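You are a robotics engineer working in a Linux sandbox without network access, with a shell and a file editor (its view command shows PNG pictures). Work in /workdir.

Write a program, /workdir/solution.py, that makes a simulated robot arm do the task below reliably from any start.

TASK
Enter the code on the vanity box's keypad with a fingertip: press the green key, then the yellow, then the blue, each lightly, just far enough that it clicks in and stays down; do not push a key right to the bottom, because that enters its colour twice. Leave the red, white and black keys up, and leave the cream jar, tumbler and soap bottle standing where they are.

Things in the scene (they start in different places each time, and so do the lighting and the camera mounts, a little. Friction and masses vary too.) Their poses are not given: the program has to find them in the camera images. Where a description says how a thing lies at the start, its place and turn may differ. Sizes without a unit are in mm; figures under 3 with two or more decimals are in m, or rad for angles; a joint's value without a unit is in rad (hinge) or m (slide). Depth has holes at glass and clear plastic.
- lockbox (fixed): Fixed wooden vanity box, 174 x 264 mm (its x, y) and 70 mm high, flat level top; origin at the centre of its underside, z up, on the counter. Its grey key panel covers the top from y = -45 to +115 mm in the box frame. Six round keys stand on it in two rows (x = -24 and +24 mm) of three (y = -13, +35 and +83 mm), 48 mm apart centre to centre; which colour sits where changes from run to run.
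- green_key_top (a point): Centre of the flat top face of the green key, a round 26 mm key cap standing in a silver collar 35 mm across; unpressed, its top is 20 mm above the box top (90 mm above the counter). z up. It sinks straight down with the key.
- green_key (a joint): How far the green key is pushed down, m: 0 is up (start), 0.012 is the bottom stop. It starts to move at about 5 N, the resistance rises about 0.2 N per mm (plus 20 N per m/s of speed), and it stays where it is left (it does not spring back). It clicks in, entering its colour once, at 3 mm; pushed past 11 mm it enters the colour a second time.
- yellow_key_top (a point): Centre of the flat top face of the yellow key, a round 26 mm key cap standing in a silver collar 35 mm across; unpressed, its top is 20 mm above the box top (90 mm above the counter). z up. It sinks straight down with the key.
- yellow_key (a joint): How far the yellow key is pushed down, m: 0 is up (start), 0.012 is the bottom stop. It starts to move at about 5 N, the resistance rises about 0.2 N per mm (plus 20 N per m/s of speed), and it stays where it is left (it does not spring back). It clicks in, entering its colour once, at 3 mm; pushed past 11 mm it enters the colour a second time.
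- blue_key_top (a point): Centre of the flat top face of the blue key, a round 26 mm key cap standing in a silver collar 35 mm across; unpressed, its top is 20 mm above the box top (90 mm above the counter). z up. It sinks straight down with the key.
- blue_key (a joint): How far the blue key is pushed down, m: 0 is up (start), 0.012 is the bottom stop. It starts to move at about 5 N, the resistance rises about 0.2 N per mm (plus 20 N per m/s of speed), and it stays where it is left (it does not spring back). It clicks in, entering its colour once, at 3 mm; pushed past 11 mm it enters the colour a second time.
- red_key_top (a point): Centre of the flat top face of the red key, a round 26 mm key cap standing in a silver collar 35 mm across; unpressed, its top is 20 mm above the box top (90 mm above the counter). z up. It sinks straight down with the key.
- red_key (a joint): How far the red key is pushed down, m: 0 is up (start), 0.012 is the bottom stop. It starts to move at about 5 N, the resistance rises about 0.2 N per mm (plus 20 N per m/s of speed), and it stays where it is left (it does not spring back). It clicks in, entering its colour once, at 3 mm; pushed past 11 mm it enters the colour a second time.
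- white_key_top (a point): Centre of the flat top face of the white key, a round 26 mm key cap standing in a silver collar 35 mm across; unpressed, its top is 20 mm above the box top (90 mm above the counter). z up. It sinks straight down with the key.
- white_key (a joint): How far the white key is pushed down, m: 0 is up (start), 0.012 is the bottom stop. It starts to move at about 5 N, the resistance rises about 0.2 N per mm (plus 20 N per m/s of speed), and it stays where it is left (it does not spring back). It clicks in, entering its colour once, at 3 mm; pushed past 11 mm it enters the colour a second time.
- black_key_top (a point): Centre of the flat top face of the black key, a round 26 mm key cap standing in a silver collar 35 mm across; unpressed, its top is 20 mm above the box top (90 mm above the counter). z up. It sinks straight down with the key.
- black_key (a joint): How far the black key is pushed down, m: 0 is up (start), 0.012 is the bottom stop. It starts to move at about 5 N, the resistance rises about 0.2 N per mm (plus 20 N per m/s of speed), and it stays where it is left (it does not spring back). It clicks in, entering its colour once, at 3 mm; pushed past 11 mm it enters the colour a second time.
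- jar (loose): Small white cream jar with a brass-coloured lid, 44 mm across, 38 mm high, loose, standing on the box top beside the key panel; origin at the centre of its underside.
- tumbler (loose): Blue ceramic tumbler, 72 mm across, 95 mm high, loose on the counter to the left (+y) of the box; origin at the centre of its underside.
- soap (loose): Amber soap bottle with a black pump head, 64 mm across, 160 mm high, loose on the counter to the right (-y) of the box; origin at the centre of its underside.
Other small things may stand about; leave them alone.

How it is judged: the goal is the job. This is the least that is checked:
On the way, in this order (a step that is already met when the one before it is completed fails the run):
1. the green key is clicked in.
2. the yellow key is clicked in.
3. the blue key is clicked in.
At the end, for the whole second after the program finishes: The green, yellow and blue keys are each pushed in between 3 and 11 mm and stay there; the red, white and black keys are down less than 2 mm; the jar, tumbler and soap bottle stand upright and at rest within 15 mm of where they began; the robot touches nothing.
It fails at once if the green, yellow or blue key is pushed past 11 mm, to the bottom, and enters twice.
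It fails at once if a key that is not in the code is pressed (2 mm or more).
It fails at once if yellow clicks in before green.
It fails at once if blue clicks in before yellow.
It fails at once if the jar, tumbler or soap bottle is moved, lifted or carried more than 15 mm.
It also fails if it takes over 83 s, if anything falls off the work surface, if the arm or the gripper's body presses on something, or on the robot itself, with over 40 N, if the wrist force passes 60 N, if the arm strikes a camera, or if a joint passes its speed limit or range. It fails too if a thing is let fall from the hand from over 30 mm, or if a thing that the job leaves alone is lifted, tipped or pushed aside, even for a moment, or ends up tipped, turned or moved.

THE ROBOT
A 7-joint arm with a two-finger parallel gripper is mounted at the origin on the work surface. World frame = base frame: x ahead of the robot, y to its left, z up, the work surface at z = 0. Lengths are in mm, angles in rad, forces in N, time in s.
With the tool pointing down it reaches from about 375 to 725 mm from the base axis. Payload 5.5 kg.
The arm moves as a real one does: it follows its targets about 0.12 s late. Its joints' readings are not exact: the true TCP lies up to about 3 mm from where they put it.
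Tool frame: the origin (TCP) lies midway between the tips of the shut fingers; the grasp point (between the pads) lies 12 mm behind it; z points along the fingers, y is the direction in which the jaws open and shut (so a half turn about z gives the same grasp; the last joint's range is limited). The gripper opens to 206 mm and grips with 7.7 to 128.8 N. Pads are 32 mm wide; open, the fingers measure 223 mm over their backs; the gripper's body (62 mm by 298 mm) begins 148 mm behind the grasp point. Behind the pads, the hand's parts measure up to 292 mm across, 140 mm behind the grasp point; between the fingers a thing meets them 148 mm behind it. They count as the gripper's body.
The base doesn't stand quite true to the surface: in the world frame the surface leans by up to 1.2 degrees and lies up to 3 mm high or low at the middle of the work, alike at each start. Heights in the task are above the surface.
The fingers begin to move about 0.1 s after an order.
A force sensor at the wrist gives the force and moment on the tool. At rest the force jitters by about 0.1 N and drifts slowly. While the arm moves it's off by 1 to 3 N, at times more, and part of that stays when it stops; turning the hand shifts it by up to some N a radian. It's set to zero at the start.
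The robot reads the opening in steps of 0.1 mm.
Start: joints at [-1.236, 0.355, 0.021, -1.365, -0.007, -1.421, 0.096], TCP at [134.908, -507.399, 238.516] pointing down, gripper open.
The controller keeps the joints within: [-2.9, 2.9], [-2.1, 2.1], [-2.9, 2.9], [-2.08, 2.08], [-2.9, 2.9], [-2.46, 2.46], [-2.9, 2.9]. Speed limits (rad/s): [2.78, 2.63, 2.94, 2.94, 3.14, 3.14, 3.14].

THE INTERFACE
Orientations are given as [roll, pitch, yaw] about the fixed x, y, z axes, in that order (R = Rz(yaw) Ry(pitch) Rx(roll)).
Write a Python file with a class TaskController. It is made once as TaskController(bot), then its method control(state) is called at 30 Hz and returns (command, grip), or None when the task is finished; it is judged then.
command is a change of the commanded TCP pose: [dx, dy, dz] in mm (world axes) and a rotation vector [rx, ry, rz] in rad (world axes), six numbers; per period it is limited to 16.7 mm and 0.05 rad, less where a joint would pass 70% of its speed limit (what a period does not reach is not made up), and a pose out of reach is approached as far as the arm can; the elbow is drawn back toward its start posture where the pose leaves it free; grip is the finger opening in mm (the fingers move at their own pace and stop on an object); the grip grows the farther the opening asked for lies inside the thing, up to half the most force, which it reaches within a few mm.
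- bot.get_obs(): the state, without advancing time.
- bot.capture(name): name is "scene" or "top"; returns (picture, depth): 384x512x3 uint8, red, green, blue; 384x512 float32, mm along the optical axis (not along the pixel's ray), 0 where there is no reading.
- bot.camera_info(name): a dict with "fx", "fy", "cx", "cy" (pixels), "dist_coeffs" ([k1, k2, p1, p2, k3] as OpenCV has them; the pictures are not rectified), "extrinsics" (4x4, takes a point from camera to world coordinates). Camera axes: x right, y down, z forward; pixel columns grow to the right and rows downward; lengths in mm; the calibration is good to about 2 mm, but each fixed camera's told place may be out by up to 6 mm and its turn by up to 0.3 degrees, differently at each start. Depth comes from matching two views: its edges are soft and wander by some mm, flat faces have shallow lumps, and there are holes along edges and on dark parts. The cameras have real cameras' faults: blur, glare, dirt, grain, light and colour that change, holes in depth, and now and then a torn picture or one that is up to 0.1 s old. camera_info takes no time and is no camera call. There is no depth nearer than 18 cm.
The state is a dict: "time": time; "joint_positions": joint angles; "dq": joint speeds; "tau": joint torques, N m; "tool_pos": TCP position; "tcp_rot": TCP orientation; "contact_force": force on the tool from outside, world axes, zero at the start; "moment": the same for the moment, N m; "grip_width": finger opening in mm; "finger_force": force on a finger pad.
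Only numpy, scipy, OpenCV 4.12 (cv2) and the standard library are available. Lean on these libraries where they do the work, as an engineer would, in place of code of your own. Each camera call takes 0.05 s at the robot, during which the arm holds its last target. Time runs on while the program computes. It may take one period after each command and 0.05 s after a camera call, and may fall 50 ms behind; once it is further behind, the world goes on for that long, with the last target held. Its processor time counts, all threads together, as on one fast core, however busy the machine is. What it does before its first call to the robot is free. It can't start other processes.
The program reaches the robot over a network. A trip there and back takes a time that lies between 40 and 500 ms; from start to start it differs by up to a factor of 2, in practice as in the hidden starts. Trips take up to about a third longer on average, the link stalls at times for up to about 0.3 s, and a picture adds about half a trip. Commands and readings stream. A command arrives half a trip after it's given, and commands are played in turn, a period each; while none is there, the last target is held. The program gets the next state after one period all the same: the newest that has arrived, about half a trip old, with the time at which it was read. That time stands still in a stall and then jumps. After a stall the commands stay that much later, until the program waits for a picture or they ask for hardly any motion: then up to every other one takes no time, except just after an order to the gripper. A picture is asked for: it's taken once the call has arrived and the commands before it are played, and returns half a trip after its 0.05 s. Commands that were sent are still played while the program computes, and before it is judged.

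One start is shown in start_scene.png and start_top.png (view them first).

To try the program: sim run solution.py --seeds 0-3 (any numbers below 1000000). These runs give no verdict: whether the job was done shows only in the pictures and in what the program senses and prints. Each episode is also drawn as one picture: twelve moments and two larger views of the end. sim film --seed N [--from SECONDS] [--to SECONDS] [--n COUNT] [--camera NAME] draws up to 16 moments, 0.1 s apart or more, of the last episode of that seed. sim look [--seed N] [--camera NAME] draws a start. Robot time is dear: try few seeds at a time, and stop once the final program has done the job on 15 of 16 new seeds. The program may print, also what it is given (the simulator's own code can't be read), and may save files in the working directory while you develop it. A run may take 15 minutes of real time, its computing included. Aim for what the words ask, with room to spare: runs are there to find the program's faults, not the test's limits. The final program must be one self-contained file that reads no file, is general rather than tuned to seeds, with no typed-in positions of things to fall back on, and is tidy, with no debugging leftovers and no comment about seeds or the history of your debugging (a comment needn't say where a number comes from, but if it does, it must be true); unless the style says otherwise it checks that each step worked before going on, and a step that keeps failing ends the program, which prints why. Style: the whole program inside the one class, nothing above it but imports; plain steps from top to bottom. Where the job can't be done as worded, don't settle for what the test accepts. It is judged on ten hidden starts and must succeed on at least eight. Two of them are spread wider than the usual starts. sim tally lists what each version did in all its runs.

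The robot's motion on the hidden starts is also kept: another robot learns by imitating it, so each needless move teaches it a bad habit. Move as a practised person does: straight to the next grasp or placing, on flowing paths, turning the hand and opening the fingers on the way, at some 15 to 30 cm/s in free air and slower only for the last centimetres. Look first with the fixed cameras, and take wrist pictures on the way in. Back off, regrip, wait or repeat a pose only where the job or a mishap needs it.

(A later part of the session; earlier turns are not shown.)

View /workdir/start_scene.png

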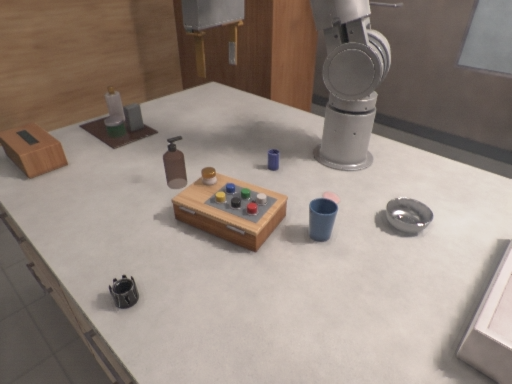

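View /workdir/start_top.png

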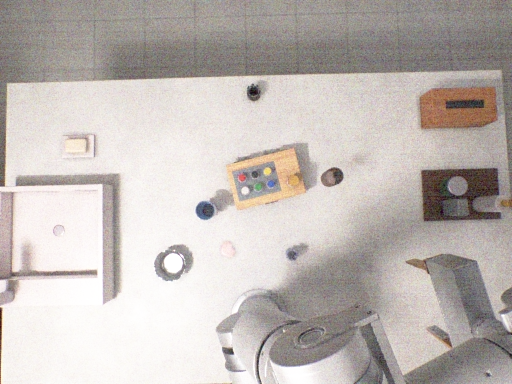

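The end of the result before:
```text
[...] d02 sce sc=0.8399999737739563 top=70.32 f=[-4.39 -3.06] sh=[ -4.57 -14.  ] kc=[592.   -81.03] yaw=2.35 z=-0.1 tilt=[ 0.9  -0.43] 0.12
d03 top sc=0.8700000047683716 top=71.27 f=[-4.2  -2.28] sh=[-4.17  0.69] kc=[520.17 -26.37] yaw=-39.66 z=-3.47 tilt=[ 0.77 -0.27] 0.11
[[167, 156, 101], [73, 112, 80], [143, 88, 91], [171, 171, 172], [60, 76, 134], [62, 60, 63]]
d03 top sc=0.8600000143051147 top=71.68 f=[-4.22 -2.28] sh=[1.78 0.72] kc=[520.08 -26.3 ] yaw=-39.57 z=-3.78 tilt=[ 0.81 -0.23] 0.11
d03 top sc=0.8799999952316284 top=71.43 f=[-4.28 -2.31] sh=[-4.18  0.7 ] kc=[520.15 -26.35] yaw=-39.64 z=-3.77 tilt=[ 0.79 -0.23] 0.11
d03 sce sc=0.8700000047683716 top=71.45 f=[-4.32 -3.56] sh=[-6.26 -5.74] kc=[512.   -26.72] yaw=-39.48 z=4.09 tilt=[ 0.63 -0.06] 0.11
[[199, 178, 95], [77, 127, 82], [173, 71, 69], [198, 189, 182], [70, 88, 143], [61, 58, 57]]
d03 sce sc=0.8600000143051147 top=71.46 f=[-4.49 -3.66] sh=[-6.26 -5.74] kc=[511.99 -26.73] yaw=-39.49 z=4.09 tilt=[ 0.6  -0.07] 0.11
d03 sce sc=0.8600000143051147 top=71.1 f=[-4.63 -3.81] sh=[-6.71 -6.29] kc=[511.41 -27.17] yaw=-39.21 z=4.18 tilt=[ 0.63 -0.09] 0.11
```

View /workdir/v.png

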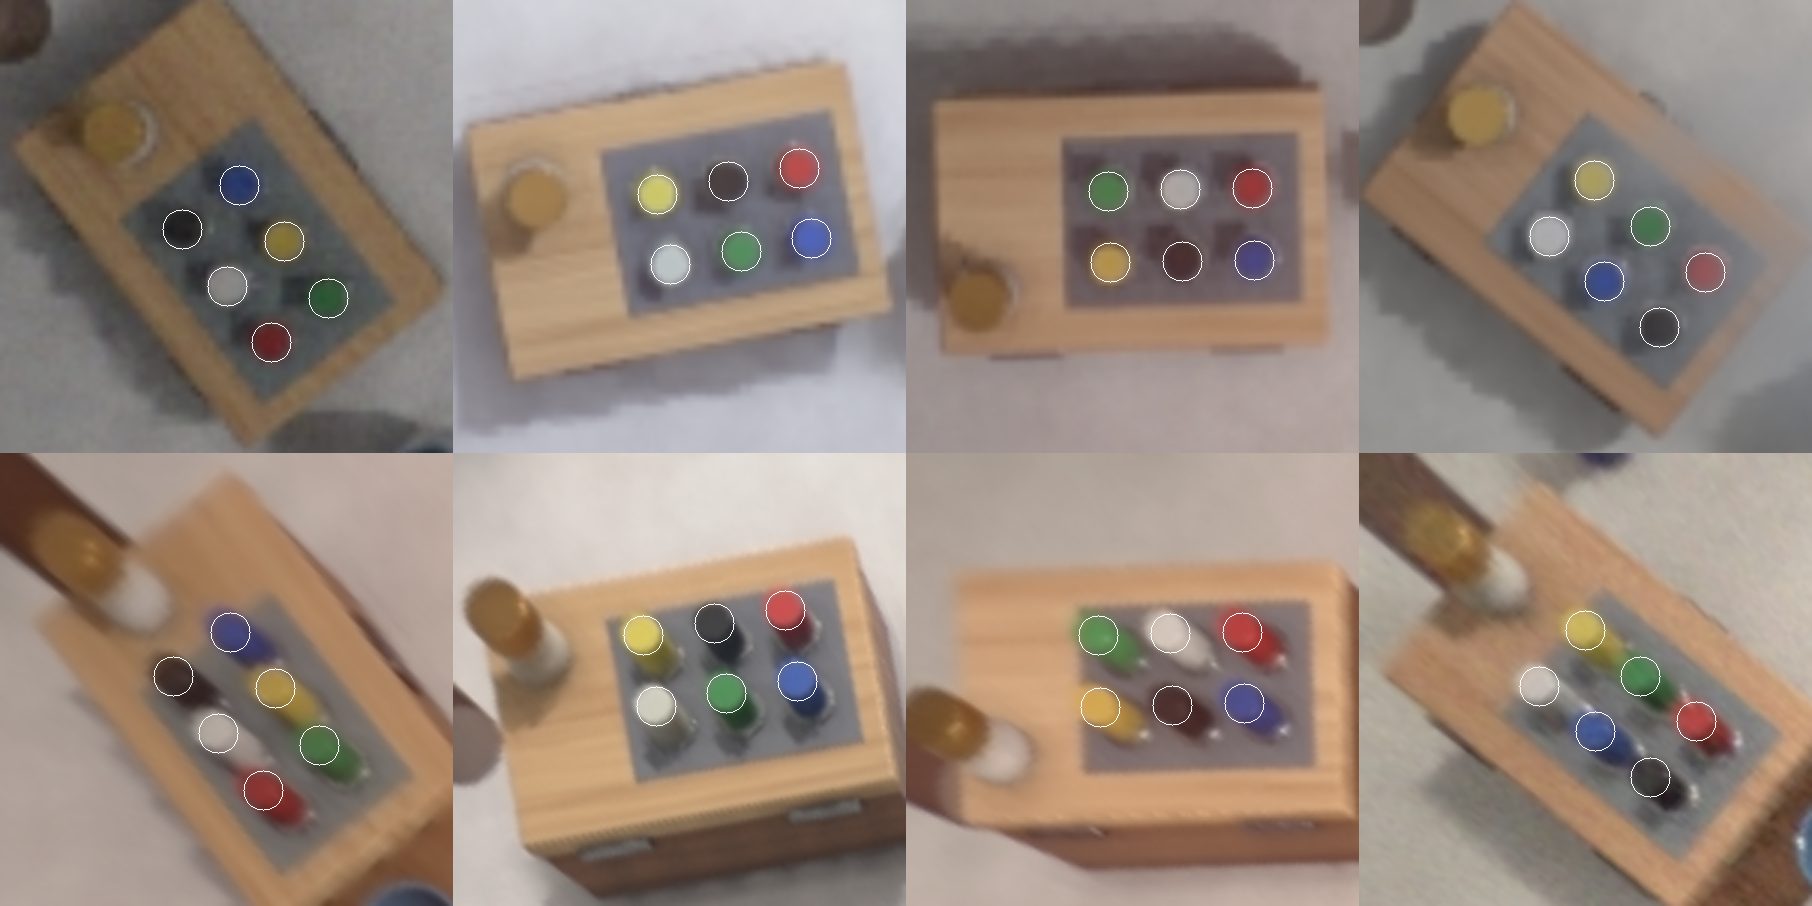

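```bash
cd /workdir; cat > solution.py <<'E'
import cv2
import numpy as np
from scipy import interpolate, ndimage, optimize
from scipy.spatial.transform import Rotation


class TaskController:
    """Enters green, yellow, blue on the keypad with the tips of the shut fingers."""

    CODE = ("green", "yellow", "blue")
    COLOURS = {"green": (75, 135, 85), "yellow": (200, 180, 90), "blue": (70, 88, 155),
               "red": (170, 70, 70), "white": (195, 195, 195), "black": (62, 60, 60)}
    KEY_GRID = np.array([(x, y) for x in (-24.0, 24.0) for y in (-13.0, 35.0, 83.0)])
    BOX_HALF = np.array([87.0, 132.0])
    BOX_TOP = 70.0
    KEY_TOP = 90.0

    PERIOD = 1 / 30
    TRAVEL_SPEED = 280.0
    ACCELERATION = 600.0
    PRESS_SPEED = 15.0
    PRESS_DEPTH = 7.0
    TOUCH_FORCE = 3.0

    def __init__(self, bot):
        self.bot = bot
        self.state = None
        self.target = None
        self.steps = self.run()

    def control(self, state):
        self.state = state
        return next(self.steps, None)

    def run(self):
        self.target = np.array(self.state["tool_pos"], float)
        keys = self.find_keys()
        first = keys[self.CODE[0]]
        start = self.target.copy()
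        swing = np.arctan2(first[1], first[0]) - np.arctan2(start[1], start[0])
        bend = Rotation.from_rotvec([0, 0, swing / 2]).apply(start)
        yield from self.glide([bend, [*first[:2], start[2]], first + [0, 0, 12]], self.PRESS_SPEED, swing)
        offset = 0
        for colour in self.CODE:
            key = keys[colour] + [0, 0, offset]
            if colour != self.CODE[0]:
                yield from self.glide([self.target + [0, 0, 45], key + [0, 0, 38], key + [0, 0, 6]], self.PRESS_SPEED)
            touch = yield from self.press(key[2])
            print(colour, key, touch)
            if touch is None:
                break
            offset = touch - keys[colour][2]
        yield from self.glide([self.target + [0, 0, 60]])
        for _ in range(10):
            yield self.step(self.target)

    def press(self, top):
        free, touch, rest = top + 12, None, []
        for _ in range(200):
            z, f = self.state["tool_pos"][2], self.state["contact_force"][2]
            if touch is None:
                if len(rest) > 3 and z < top + 9 and f - np.median(rest[-8:]) > self.TOUCH_FORCE:
                    touch = z
                else:
                    rest.append(f)
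                    free = min(free, z)
                    if z < top - 9:
                        return None
            if touch is not None and z < touch - self.PRESS_DEPTH + 1.5:
                for _ in range(15):
                    yield self.step(self.target)
                return touch
            floor = free - self.PRESS_DEPTH
            down = np.clip(self.target[2] - floor, 0, self.PRESS_SPEED * self.PERIOD)
            yield self.step(self.target - [0, 0, down])
        return touch

    def step(self, point, turn=0.0):
        change = point - self.target
        self.target = np.array(point, float)
        return [*change, 0.0, 0.0, turn], 0.0

    def glide(self, controls, end_speed=0.0, turn=0.0):
        curve = interpolate.BPoly(np.array([self.target, *controls])[:, None], [0, 1])
        points = curve(np.linspace(0, 1, 400))
        arc = np.r_[0, np.cumsum(np.linalg.norm(np.diff(points, axis=0), axis=1))]
        along = interpolate.interp1d(arc, points, axis=0)
        done = speed = turned = 0.0
        while done < arc[-1]:
            braking = np.sqrt(end_speed ** 2 + self.ACCELERATION * (arc[-1] - done))
            speed = min(speed + self.ACCELERATION * self.PERIOD, self.TRAVEL_SPEED, braking)
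            done = min(done + speed * self.PERIOD, arc[-1])
            angle = turn * min(1, done / arc[-1] / 0.9)
            yield self.step(along(done), angle - turned)
            turned = angle

    def find_keys(self):
        views = [self.look(name) for name in ("top", "scene")]
        for v in views:
            print({k: np.round(p, 1).tolist() for k, p in v.items()})
        return {c: np.mean([v[c] for v in views], axis=0) for c in self.CODE}

    def look(self, name):
        picture, depth = self.bot.capture(name)
        info = self.bot.camera_info(name)
        import sys; sys.path.insert(0, '/workdir')
        r = look(picture, depth, info)
        xy = (self.KEY_GRID - self.KEY_GRID.mean(0)) @ rot(np.radians(r['yaw'])).T
        z = xy @ np.radians(r['tilt']) + r['z'] + self.KEY_TOP
        ref = np.array(list(self.COLOURS.values()), float)
        a = np.log(r['col']); a -= a.mean(0); b = np.log(ref); b -= b.mean(0)
        rows, cols = optimize.linear_sum_assignment(np.linalg.norm(b[:, None] - a, axis=-1))
        return {c: np.r_[xy[j] + r['kc'], z[j]] for c, j in zip(self.COLOURS, cols)}
E
cat > wrap.txt <<'E'

import pickle as _p, os as _o, time as _t
_Base = TaskController
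class _Bot:
    def __init__(s,b): s.b=b; s.d={'top':[],'scene':[]}
    def get_obs(s): return s.b.get_obs()
    def camera_info(s,n):
        s.d[n+'_info']=s.b.camera_info(n); return s.d[n+'_info']
    def capture(s,n):
        r=s.b.capture(n); s.d[n].append(r); return r
class TaskController(_Base):
    def __init__(s,bot):
        s._b=_Bot(bot); s._log=[]; _Base.__init__(s,s._b)
    def control(s,st):
        r=_Base.control(s,st)
        s._log.append(np.r_[st['time'],st['tool_pos'],s.target,st['contact_force'],st['moment'],st['grip_width'],st['tcp_rot'],st['joint_positions']])
        if r is None:
            for n in('top','scene'): s._b.d[n+'_end']=s._b.b.capture(n)
            s._b.d['log']=np.array(s._log)
            f='/workdir/data/r%d_%d.pkl'%(_t.time()%1e6,_o.getpid())
            _p.dump(s._b.d,open(f,'wb')); print(f)
        return r
E
(sed -n '1,/^if __name__/p' perc.py | head -n -1 | sed 's/top+15/top+18/'; sed '/import sys; sys/d' solution.py; cat wrap.txt) > dev.py; sim run dev.py --seeds 0-1; ls pics
```

```text
seed 0: ran (16.78 s, 0.35 s of it while the program computed)
  peaks (forces smoothed over 0.04 s; joint_speed as a share of its limit): {'wrist_N': 9.36, 'joint_speed': 0.21}
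  printed:
    {'green': [501.5, -11.0, 86.2], 'yellow': [470.9, -48.1, 86.0], 'blue': [538.5, -41.6, 86.9], 'red': [532.0, 26.0, 86.4], 'white': [507.9, -78.6, 86.6], 'black': [569.0, -4.5, 87.1]}
    {'green': [495.7, -8.8, 94.1], 'yellow': [465.4, -46.0, 93.9], 'blue': [532.9, -39.2, 94.6], 'red': [526.1, 28.4, 94.4], 'white': [502.6, -76.4, 94.3], 'black': [563.3, -2.0, 94.8]}
    green [498.59717699  -9.92135788  90.17446775] 88.73955725600328
    yellow [468.14841629 -47.02739443  88.49324743] 88.24437651529713
    blue [535.70321354 -40.37011857  89.03592542] 89.56446066061936
    /workdir/data/r224549_2210.pkl
seed 1: ran (16.22 s, 0.36 s of it while the program computed)
  peaks (forces smoothed over 0.04 s; joint_speed as a share of its limit): {'wrist_N': 8.84, 'joint_speed': 0.17}
  printed:
    {'green': [566.1, 214.1, 87.9], 'yellow': [528.0, 158.0, 87.3], 'blue': [557.2, 261.3, 87.9], 'red': [510.0, 252.3, 87.2], 'white': [575.1, 167.0, 88.0], 'black': [519.0, 205.1, 87.2]}
    {'green': [573.7, 207.2, 83.8], 'yellow': [535.0, 151.5, 83.3], 'blue': [565.3, 254.5, 83.6], 'red': [518.0, 246.0, 82.8], 'white': [582.2, 160.0, 84.0], 'black': [526.5, 198.8, 83.1]}
    green [569.93643643 210.68336282  85.88643988] 88.70989038315757
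    yellow [531.46840574 154.75412445  88.11148126] 88.35628498583009
    blue [561.20583259 257.88199735  88.81570843] 88.24305885772922
    /workdir/data/r224548_2211.pkl
seed 0 drawn, picture: /workdir/pics/film_6_0.png
seed 1 drawn, picture: /workdir/pics/film_6_1.png
2 run
film_6_0.png
film_6_1.png
```

View /workdir/pics/film_6_0.png

```bash
cd /workdir; cat > plot.py <<'E'
import pickle,cv2,numpy as np,sys
rows=[]
for f in sys.argv[1:]:
    L=pickle.load(open(f,'rb'))['log'];W,H=1700,420
    im=np.full((H,W,3),255,'u1');n=len(L);x=np.arange(n)*W/n
    def ln(y,c): cv2.polylines(im,[np.c_[x,H-y].round().astype('i4')],False,c,1,cv2.LINE_AA)
    for v in range(0,H,20): cv2.line(im,(0,v),(W,v),(225,)*3 if v%100!=20 else (170,)*3)
    for i in range(0,n,30): cv2.line(im,(int(x[i]),0),(int(x[i]),H),(225,)*3)
    ln((L[:,3]-90)*4+300,(0,0,0));ln((L[:,6]-90)*4+300,(0,150,0))
    ln(L[:,9]*20+100,(0,0,255));ln(L[:,7]*20+100,(255,150,0));ln(L[:,8]*20+100,(200,0,200))
    cv2.putText(im,f,(5,15),0,.5,0);rows.append(im)
cv2.imwrite('v.png',np.vstack(rows))
E
python plot.py data/r*.pkl; python -c "
import pickle,numpy as np
np.set_printoptions(precision=2,suppress=True,linewidth=200,threshold=100000)
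L=pickle.load(open('data/r224549_2210.pkl','rb'))['log']
print(L[95:215,:14])"
```

View /workdir/v.png

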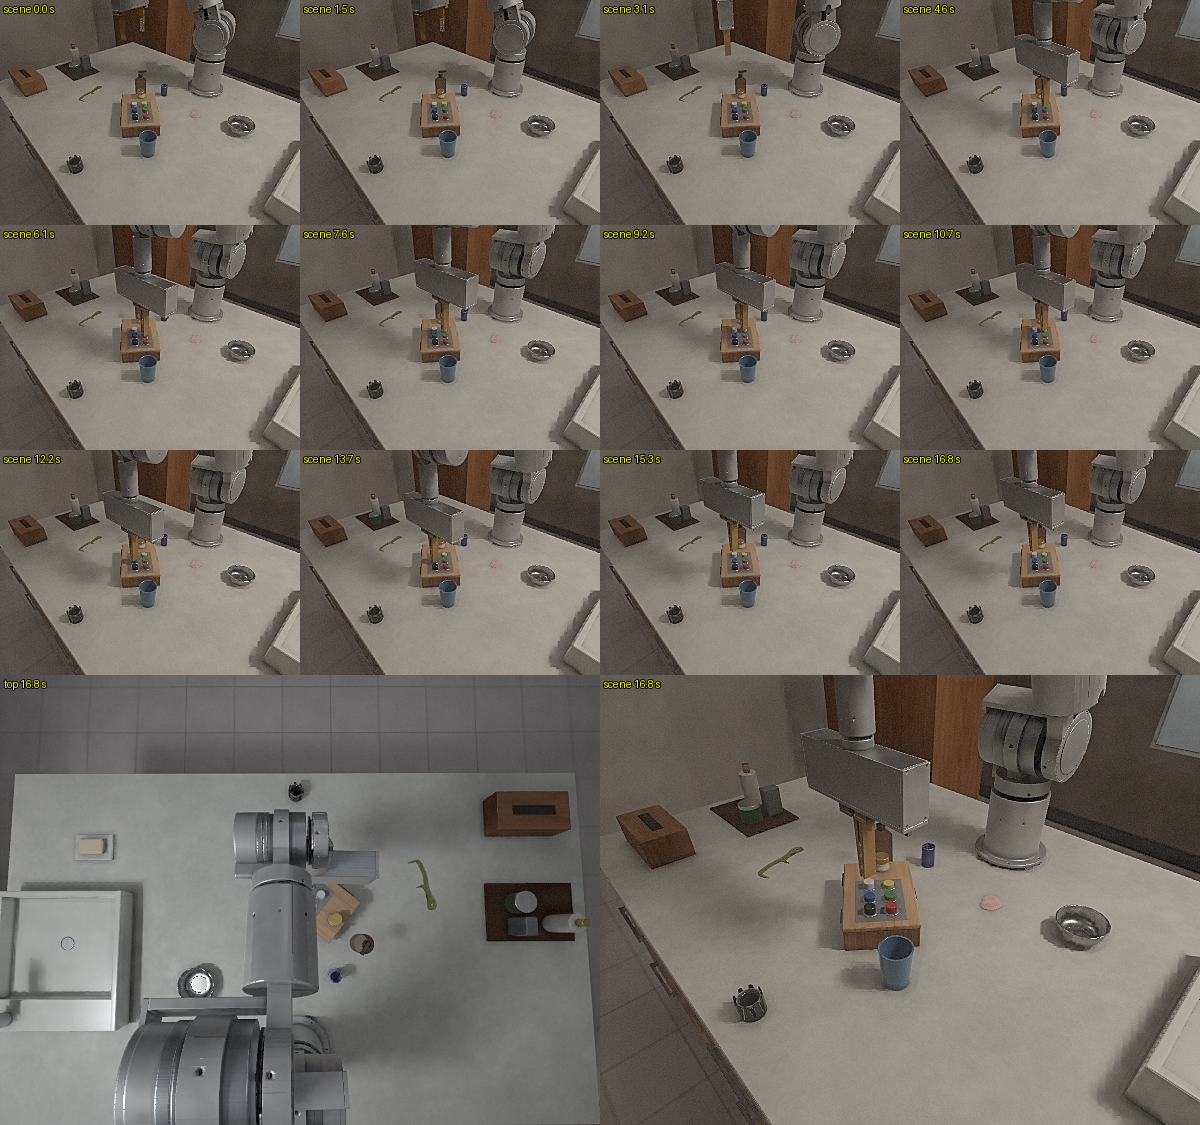

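```text
[[  4.46 498.44  -7.22 130.83 498.6   -9.92  99.67  -3.74  -1.12  -0.69  -0.02   0.15   0.03   0.44]
 [  4.49 498.61  -6.33 126.77 498.6   -9.92  99.17  -4.26  -0.77  -0.59  -0.     0.15   0.04   0.44]
 [  4.53 498.72  -5.97 122.88 498.6   -9.92  98.67  -4.17  -0.78  -0.46  -0.01   0.15   0.04   0.44]
 [  4.55 498.74  -6.   120.11 498.6   -9.92  98.17  -3.94  -0.73  -0.92   0.     0.15   0.04   0.44]
 [  4.58 498.71  -6.38 116.62 498.6   -9.92  97.67  -4.2   -1.69  -0.85  -0.05   0.15   0.05   0.44]
 [  4.61 498.65  -6.82 114.19 498.6   -9.92  97.17  -4.61  -1.48  -0.66  -0.07   0.18   0.05   0.44]
 [  4.64 498.53  -7.54 111.25 498.6   -9.92  96.67  -4.17  -2.05  -1.01  -0.09   0.17   0.05   0.44]
 [  4.67 498.44  -8.38 108.69 498.6   -9.92  96.17  -4.6   -2.2   -1.05  -0.08   0.17   0.04   0.44]
 [  4.71 498.38  -9.23 106.55 498.6   -9.92  95.67  -4.51  -2.37  -0.52  -0.1    0.16   0.03   0.44]
 [  4.73 498.35  -9.84 105.26 498.6   -9.92  95.17  -4.25  -2.38  -0.76  -0.1    0.16   0.04   0.44]
 [  4.76 498.35 -10.43 104.25 498.6   -9.92  95.17  -4.53  -2.51  -1.3   -0.11   0.16   0.04   0.44]
 [  4.82 498.28 -11.66 102.64 498.6   -9.92  95.17  -4.36  -2.24  -0.68  -0.1    0.15   0.04   0.44]
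 [  4.85 498.2  -12.24 102.01 498.6   -9.92  95.01  -4.3   -2.89  -0.46  -0.15   0.14   0.03   0.44]
 [  4.9  497.95 -12.47 101.16 498.6   -9.92  94.51  -4.26  -2.45  -0.21  -0.14   0.14   0.04   0.44]
 [  4.92 497.77 -12.3  100.74 498.6   -9.92  94.01  -4.37  -2.06  -0.17  -0.09   0.15   0.03   0.44]
 [  4.96 497.51 -12.   100.15 498.6   -9.92  93.51  -4.59  -1.88  -0.19  -0.07   0.15   0.04   0.44]
 [  4.99 497.23 -11.73  99.54 498.6   -9.92  93.01  -4.31  -2.11  -0.22  -0.08   0.15   0.03   0.44]
 [  5.03 496.97 -11.54  98.91 498.6   -9.92  92.51  -4.83  -1.97  -0.38  -0.06   0.18   0.04   0.44]
 [  5.06 496.82 -11.39  98.31 498.6   -9.92  92.01  -4.6   -2.23  -0.49  -0.09   0.18   0.05   0.44]
 [  5.09 496.82 -11.25  97.75 498.6   -9.92  91.51  -4.76  -2.02  -0.32  -0.09   0.17   0.04   0.44]
 [  5.12 496.98 -11.13  97.26 498.6   -9.92  91.01  -5.18  -2.2   -0.33  -0.1    0.17   0.04   0.44]
 [  5.16 497.24 -11.01  96.81 498.6   -9.92  90.51  -5.15  -2.4   -0.4   -0.1    0.17   0.04   0.44]
 [  5.19 497.56 -10.89  96.39 498.6   -9.92  90.01  -4.81  -2.64   0.07  -0.1    0.16   0.04   0.44]
 [  5.22 497.84 -10.78  95.98 498.6   -9.92  89.51  -4.32  -2.33   0.03  -0.1    0.14   0.04   0.44]
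 [  5.26 498.   -10.69  95.65 498.6   -9.92  89.01  -4.42  -2.4    0.04  -0.1    0.14   0.04   0.44]
 [  5.29 498.07 -10.62  95.42 498.6   -9.92  88.51  -4.56  -2.28  -0.05  -0.1    0.16   0.03   0.44]
 [  5.33 498.14 -10.56  95.25 498.6   -9.92  88.25  -4.58  -2.12  -0.32  -0.1    0.18   0.03   0.44]
 [  5.35 498.27 -10.52  95.15 498.6   -9.92  88.15  -4.57  -1.89   0.38  -0.09   0.18   0.04   0.44]
 [  5.38 498.49 -10.47  94.95 498.6   -9.92  87.95  -4.45  -1.88   0.3   -0.1    0.15   0.04   0.44]
 [  5.42 498.71 -10.43  94.67 498.6   -9.92  87.67  -4.52  -1.98  -0.06  -0.09   0.14   0.02   0.44]
 [  5.45 498.85 -10.42  94.3  498.6   -9.92  87.3   -4.47  -2.22   0.36  -0.09   0.14   0.04   0.44]
 [  5.49 498.87 -10.39  93.72 498.6   -9.92  86.8   -4.31  -2.36   0.28  -0.1    0.16   0.04   0.44]
 [  5.53 498.81 -10.39  93.18 498.6   -9.92  86.3   -4.44  -2.45   0.15  -0.1    0.16   0.04   0.44]
 [  5.56 498.7  -10.39  92.61 498.6   -9.92  85.8   -4.37  -2.14   0.1   -0.09   0.16   0.04   0.44]
 [  5.58 498.62 -10.39  92.18 498.6   -9.92  85.3   -4.62  -2.16   0.01  -0.12   0.16   0.04   0.44]
 [  5.62 498.53 -10.39  91.61 498.6   -9.92  84.8   -4.82  -1.93   0.09  -0.09   0.16   0.04   0.44]
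 [  5.64 498.48 -10.39  91.19 498.6   -9.92  84.3   -4.78  -2.03  -0.27  -0.1    0.17   0.04   0.44]
 [  5.67 498.46 -10.38  90.79 498.6   -9.92  83.8   -4.28  -2.11   0.18  -0.09   0.16   0.02   0.44]
 [  5.7  498.46 -10.38  90.27 498.6   -9.92  83.3   -4.62  -2.22  -0.19  -0.1    0.16   0.03   0.44]
 [  5.76 498.49 -10.36  89.4  498.6   -9.92  82.8   -4.25  -2.21  -0.18  -0.08   0.15   0.03   0.44]
 [  5.78 498.48 -10.35  89.07 498.6   -9.92  82.3   -4.3   -2.29  -0.15  -0.09   0.15   0.03   0.44]
 [  5.82 498.51 -10.36  88.74 498.6   -9.92  82.07  -4.09  -1.72   5.25  -0.07   0.16   0.04   0.44]
 [  5.85 498.52 -10.37  88.51 498.6   -9.92  82.07  -5.1   -1.44   4.81   0.05   0.36   0.03   0.44]
 [  5.88 498.53 -10.36  88.35 498.6   -9.92  82.07  -5.62  -1.78   5.    -0.02   0.5    0.03   0.44]
 [  5.92 498.56 -10.36  88.15 498.6   -9.92  82.07  -6.42  -1.72   5.2   -0.03   0.81   0.03   0.44]
 [  5.96 498.57 -10.36  87.9  498.6   -9.92  82.07  -6.99  -1.62   5.11  -0.01   0.91   0.03   0.44]
 [  5.99 498.58 -10.36  87.55 498.6   -9.92  82.07  -6.81  -1.26   5.27  -0.     0.89   0.02   0.44]
 [  6.03 498.58 -10.37  87.12 498.6   -9.92  82.07  -6.85  -1.27   5.45   0.02   0.84   0.02   0.44]
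 [  6.06 498.58 -10.36  86.63 498.6   -9.92  82.07  -6.53  -1.35   5.36   0.04   0.78   0.02   0.44]
 [  6.1  498.57 -10.37  85.97 498.6   -9.92  82.07  -6.34  -1.     5.45   0.03   0.7    0.04   0.44]
 [  6.12 498.58 -10.37  85.58 498.6   -9.92  82.07  -6.36  -1.3    5.38   0.02   0.67   0.03   0.44]
 [  6.14 498.58 -10.37  85.32 498.6   -9.92  82.07  -6.4   -1.38   5.52  -0.     0.67   0.04   0.44]
 [  6.17 498.59 -10.37  84.8  498.6   -9.92  82.07  -6.3   -1.46   5.86   0.01   0.65   0.03   0.44]
 [  6.22 498.6  -10.37  84.17 498.6   -9.92  82.07  -6.18  -1.97   5.84  -0.     0.65   0.03   0.44]
 [  6.26 498.59 -10.36  83.55 498.6   -9.92  82.07  -6.18  -1.73   5.71   0.     0.6    0.03   0.44]
 [  6.29 498.6  -10.37  83.13 498.6   -9.92  82.07  -5.72  -1.79   5.76   0.01   0.46   0.03   0.44]
 [  6.33 498.59 -10.37  82.8  498.6   -9.92  82.07  -5.35  -1.65   5.88   0.02   0.36   0.03   0.44]
 [  6.36 498.6  -10.36  82.61 498.6   -9.92  82.07  -5.13  -1.49   5.65  -0.     0.37   0.04   0.44]
 [  6.39 498.6  -10.37  82.53 498.6   -9.92  82.07  -5.3   -1.66   5.75  -0.01   0.42   0.02   0.44]
 [  6.42 498.63 -10.37  82.52 498.6   -9.92  82.07  -6.25  -1.61   5.51  -0.02   0.67   0.04   0.44]
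 [  6.46 498.64 -10.35  82.52 498.6   -9.92  82.07  -7.05  -1.77   4.56  -0.06   0.96   0.02   0.44]
 [  6.49 498.64 -10.36  82.53 498.6   -9.92  82.07  -7.07  -1.7    4.3   -0.07   0.97   0.01   0.44]
 [  6.53 498.63 -10.36  82.53 498.6   -9.92  82.07  -6.95  -1.6    4.56  -0.02   0.87   0.02   0.44]
 [  6.55 498.63 -10.36  82.52 498.6   -9.92  82.07  -6.79  -1.57   4.86   0.01   0.86   0.02   0.44]
 [  6.58 498.64 -10.36  82.53 498.6   -9.92  82.07  -7.03  -1.55   4.93  -0.03   0.96   0.03   0.44]
 [  6.62 498.65 -10.35  82.52 498.6   -9.92  82.07  -7.91  -1.65   5.23  -0.04   1.14   0.02   0.44]
 [  6.66 498.66 -10.36  82.51 498.6   -9.92  82.07  -8.14  -1.5    5.92  -0.04   1.26   0.01   0.44]
 [  6.69 498.66 -10.35  82.49 498.6   -9.92  82.07  -8.37  -1.52   5.96  -0.03   1.33   0.03   0.44]
 [  6.72 498.66 -10.36  82.49 498.6   -9.92  82.07  -8.33  -1.61   5.93  -0.03   1.37   0.02   0.44]
 [  6.76 498.67 -10.36  82.48 498.6   -9.92  82.07  -8.67  -1.51   5.99  -0.02   1.39   0.02   0.44]
 [  6.79 498.67 -10.35  82.46 498.59  -9.92  82.74  -8.76  -1.47   5.88  -0.01   1.45   0.03   0.44]
 [  6.8  498.67 -10.35  82.46 498.58  -9.95  84.07  -8.87  -1.43   6.06  -0.02   1.45   0.01   0.44]
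 [  6.82 498.67 -10.35  82.45 498.51 -10.02  86.07  -8.85  -1.46   5.77  -0.02   1.49   0.02   0.44]
 [  6.85 498.67 -10.35  82.44 498.36 -10.21  88.72  -8.95  -1.54   5.89  -0.03   1.54   0.01   0.44]
 [  6.89 498.68 -10.35  82.43 498.04 -10.6   92.02  -9.24  -1.62   6.11  -0.02   1.59   0.01   0.44]
 [  6.96 498.68 -10.35  82.4  497.46 -11.3   95.91  -9.65  -1.44   5.85  -0.03   1.67   0.01   0.44]
 [  6.97 498.68 -10.35  82.39 496.49 -12.49 100.31  -9.67  -1.4    5.93  -0.02   1.7    0.01   0.44]
 [  7.01 498.68 -10.34  82.38 494.93 -14.39 105.04  -9.8   -1.6    5.96  -0.03   1.75   0.01   0.44]
 [  7.05 498.69 -10.34  82.36 492.59 -17.24 109.76  -9.96  -1.61   5.89  -0.01   1.79   0.     0.44]
 [  7.08 498.69 -10.34  82.35 489.63 -20.85 113.58  -9.99  -1.5    5.71  -0.02   1.84   0.02   0.44]
 [  7.12 498.69 -10.34  82.33 486.39 -24.8  116.05 -10.3   -1.49   5.87  -0.02   1.88  -0.     0.44]
 [  7.15 498.7  -10.34  82.33 483.08 -28.83 117.21 -10.56  -1.47   5.78  -0.01   1.93   0.01   0.44]
 [  7.18 498.7  -10.34  82.31 479.91 -32.69 117.17 -10.76  -1.35   5.89  -0.03   1.98   0.     0.44]
 [  7.22 498.7  -10.34  82.31 477.03 -36.2  116.12 -11.05  -1.49   5.47  -0.03   2.07   0.02   0.44]
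 [  7.27 499.09 -10.31  82.54 474.56 -39.21 114.27  -4.94  -1.54  -0.71  -0.08   0.18   0.04   0.44]
 [  7.29 499.58 -10.27  82.86 472.56 -41.66 111.89  -5.02  -2.05  -0.76  -0.1    0.2    0.04   0.44]
 [  7.33 500.2  -10.19  83.46 471.02 -43.53 109.21  -2.99  -1.96  -0.65  -0.1    0.01   0.03   0.44]
 [  7.36 499.87 -10.21  84.34 469.9  -44.89 106.45  -3.44  -1.95  -1.31  -0.06   0.07   0.04   0.44]
 [  7.39 498.81 -10.36  85.82 469.15 -45.81 103.79  -4.16  -1.57  -1.28  -0.07   0.11   0.05   0.44]
 [  7.41 498.19 -10.49  86.87 468.67 -46.4  101.34  -4.49  -1.41  -1.96  -0.06   0.14   0.03   0.44]
 [  7.44 497.05 -10.92  89.71 468.38 -46.74  99.19  -4.54  -1.57  -2.56  -0.1    0.14   0.04   0.44]
 [  7.49 495.69 -11.76  95.74 468.23 -46.92  97.36  -4.12  -1.26  -0.95  -0.06   0.11   0.02   0.44]
 [  7.53 494.86 -12.63 100.71 468.17 -47.    95.89  -3.42  -0.22  -0.93   0.06   0.06   0.02   0.44]
 [  7.56 493.93 -14.16 105.96 468.15 -47.03  94.8   -3.27   0.34   0.21   0.12   0.06   0.06   0.44]
 [  7.59 492.74 -16.62 110.98 468.15 -47.03  94.49  -4.79  -0.1   -0.04   0.1    0.21   0.05   0.44]
 [  7.62 491.78 -20.   115.53 468.15 -47.03  93.99  -4.14  -0.26   1.36   0.08   0.11   0.05   0.44]
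 [  7.65 490.98 -23.05 118.28 468.15 -47.03  93.49  -4.14  -1.44   2.46   0.01   0.09   0.04   0.44]
 [  7.67 490.2  -25.27 119.68 468.15 -47.03  93.49  -2.03  -0.8    2.57   0.02  -0.15   0.04   0.44]
 [  7.7  487.03 -29.98 121.2  468.15 -47.03  93.49  -2.31  -1.69   2.73  -0.11  -0.09   0.02   0.44]
 [  7.76 479.24 -37.8  119.76 468.15 -47.03  93.49  -5.58  -2.74   3.1   -0.21   0.27   0.03   0.44]
 [  7.79 475.39 -41.45 117.02 468.15 -47.03  93.49  -5.24  -3.03   1.68  -0.25   0.26   0.03   0.44]
 [  7.83 472.14 -44.27 113.81 468.15 -47.03  93.49  -4.92  -3.33   0.3   -0.28   0.22   0.03   0.44]
 [  7.83 471.42 -44.85 113.   468.15 -47.03  93.49  -4.67  -3.07   0.69  -0.24   0.2    0.02   0.44]
 [  7.87 468.93 -46.64 109.77 468.15 -47.03  93.49  -5.11  -3.32   0.36  -0.24   0.26   0.04   0.44]
 [  7.92 466.17 -48.11 104.39 468.15 -47.03  93.49  -5.82  -2.34  -0.42  -0.21   0.29   0.03   0.44]
 [  7.96 465.6  -48.37 101.68 468.15 -47.03  93.49  -5.85  -2.38  -0.8   -0.13   0.29   0.04   0.44]
 [  7.99 465.61 -48.56  99.33 468.15 -47.03  92.99  -5.6   -2.39  -0.93  -0.1    0.2    0.05   0.44]
 [  8.01 465.77 -48.65  98.32 468.15 -47.03  92.49  -5.11  -2.24  -0.97  -0.09   0.2    0.03   0.44]
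 [  8.03 466.12 -48.8   97.04 468.15 -47.03  91.99  -4.57  -2.04  -1.2   -0.06   0.16   0.04   0.44]
 [  8.07 466.62 -49.06  95.73 468.15 -47.03  91.49  -3.8   -1.82  -0.31  -0.1    0.07   0.04   0.44]
 [  8.12 467.   -49.35  94.32 468.15 -47.03  90.99  -4.16  -1.96  -0.43  -0.11   0.1    0.04   0.44]
 [  8.15 467.1  -49.4   93.75 468.15 -47.03  90.49  -4.28  -2.09  -0.44  -0.1    0.12   0.03   0.44]
 [  8.18 467.09 -49.36  93.43 468.15 -47.03  89.99  -4.24  -2.12  -0.36  -0.11   0.15   0.02   0.44]
 [  8.22 467.03 -49.17  93.31 468.15 -47.03  89.49  -4.47  -2.14  -0.05  -0.1    0.15   0.03   0.44]
 [  8.26 466.99 -48.95  93.33 468.15 -47.03  88.99  -4.23  -2.16   0.16  -0.09   0.15   0.02   0.44]
 [  8.29 466.92 -48.71  93.36 468.15 -47.03  88.49  -4.51  -2.03   0.02  -0.09   0.16   0.04   0.44]
 [  8.32 466.87 -48.51  93.39 468.15 -47.03  87.99  -4.56  -1.97   0.26  -0.09   0.14   0.04   0.44]
 [  8.33 466.84 -48.38  93.4  468.15 -47.03  87.49  -4.49  -2.53   0.26  -0.09   0.15   0.03   0.44]
 [  8.37 466.77 -48.14  93.43 468.15 -47.03  86.99  -4.56  -2.37  -0.02  -0.09   0.16   0.04   0.44]
 [  8.43 466.67 -47.78  93.47 468.15 -47.03  86.49  -4.69  -2.12   0.4   -0.09   0.17   0.03   0.44]]
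```

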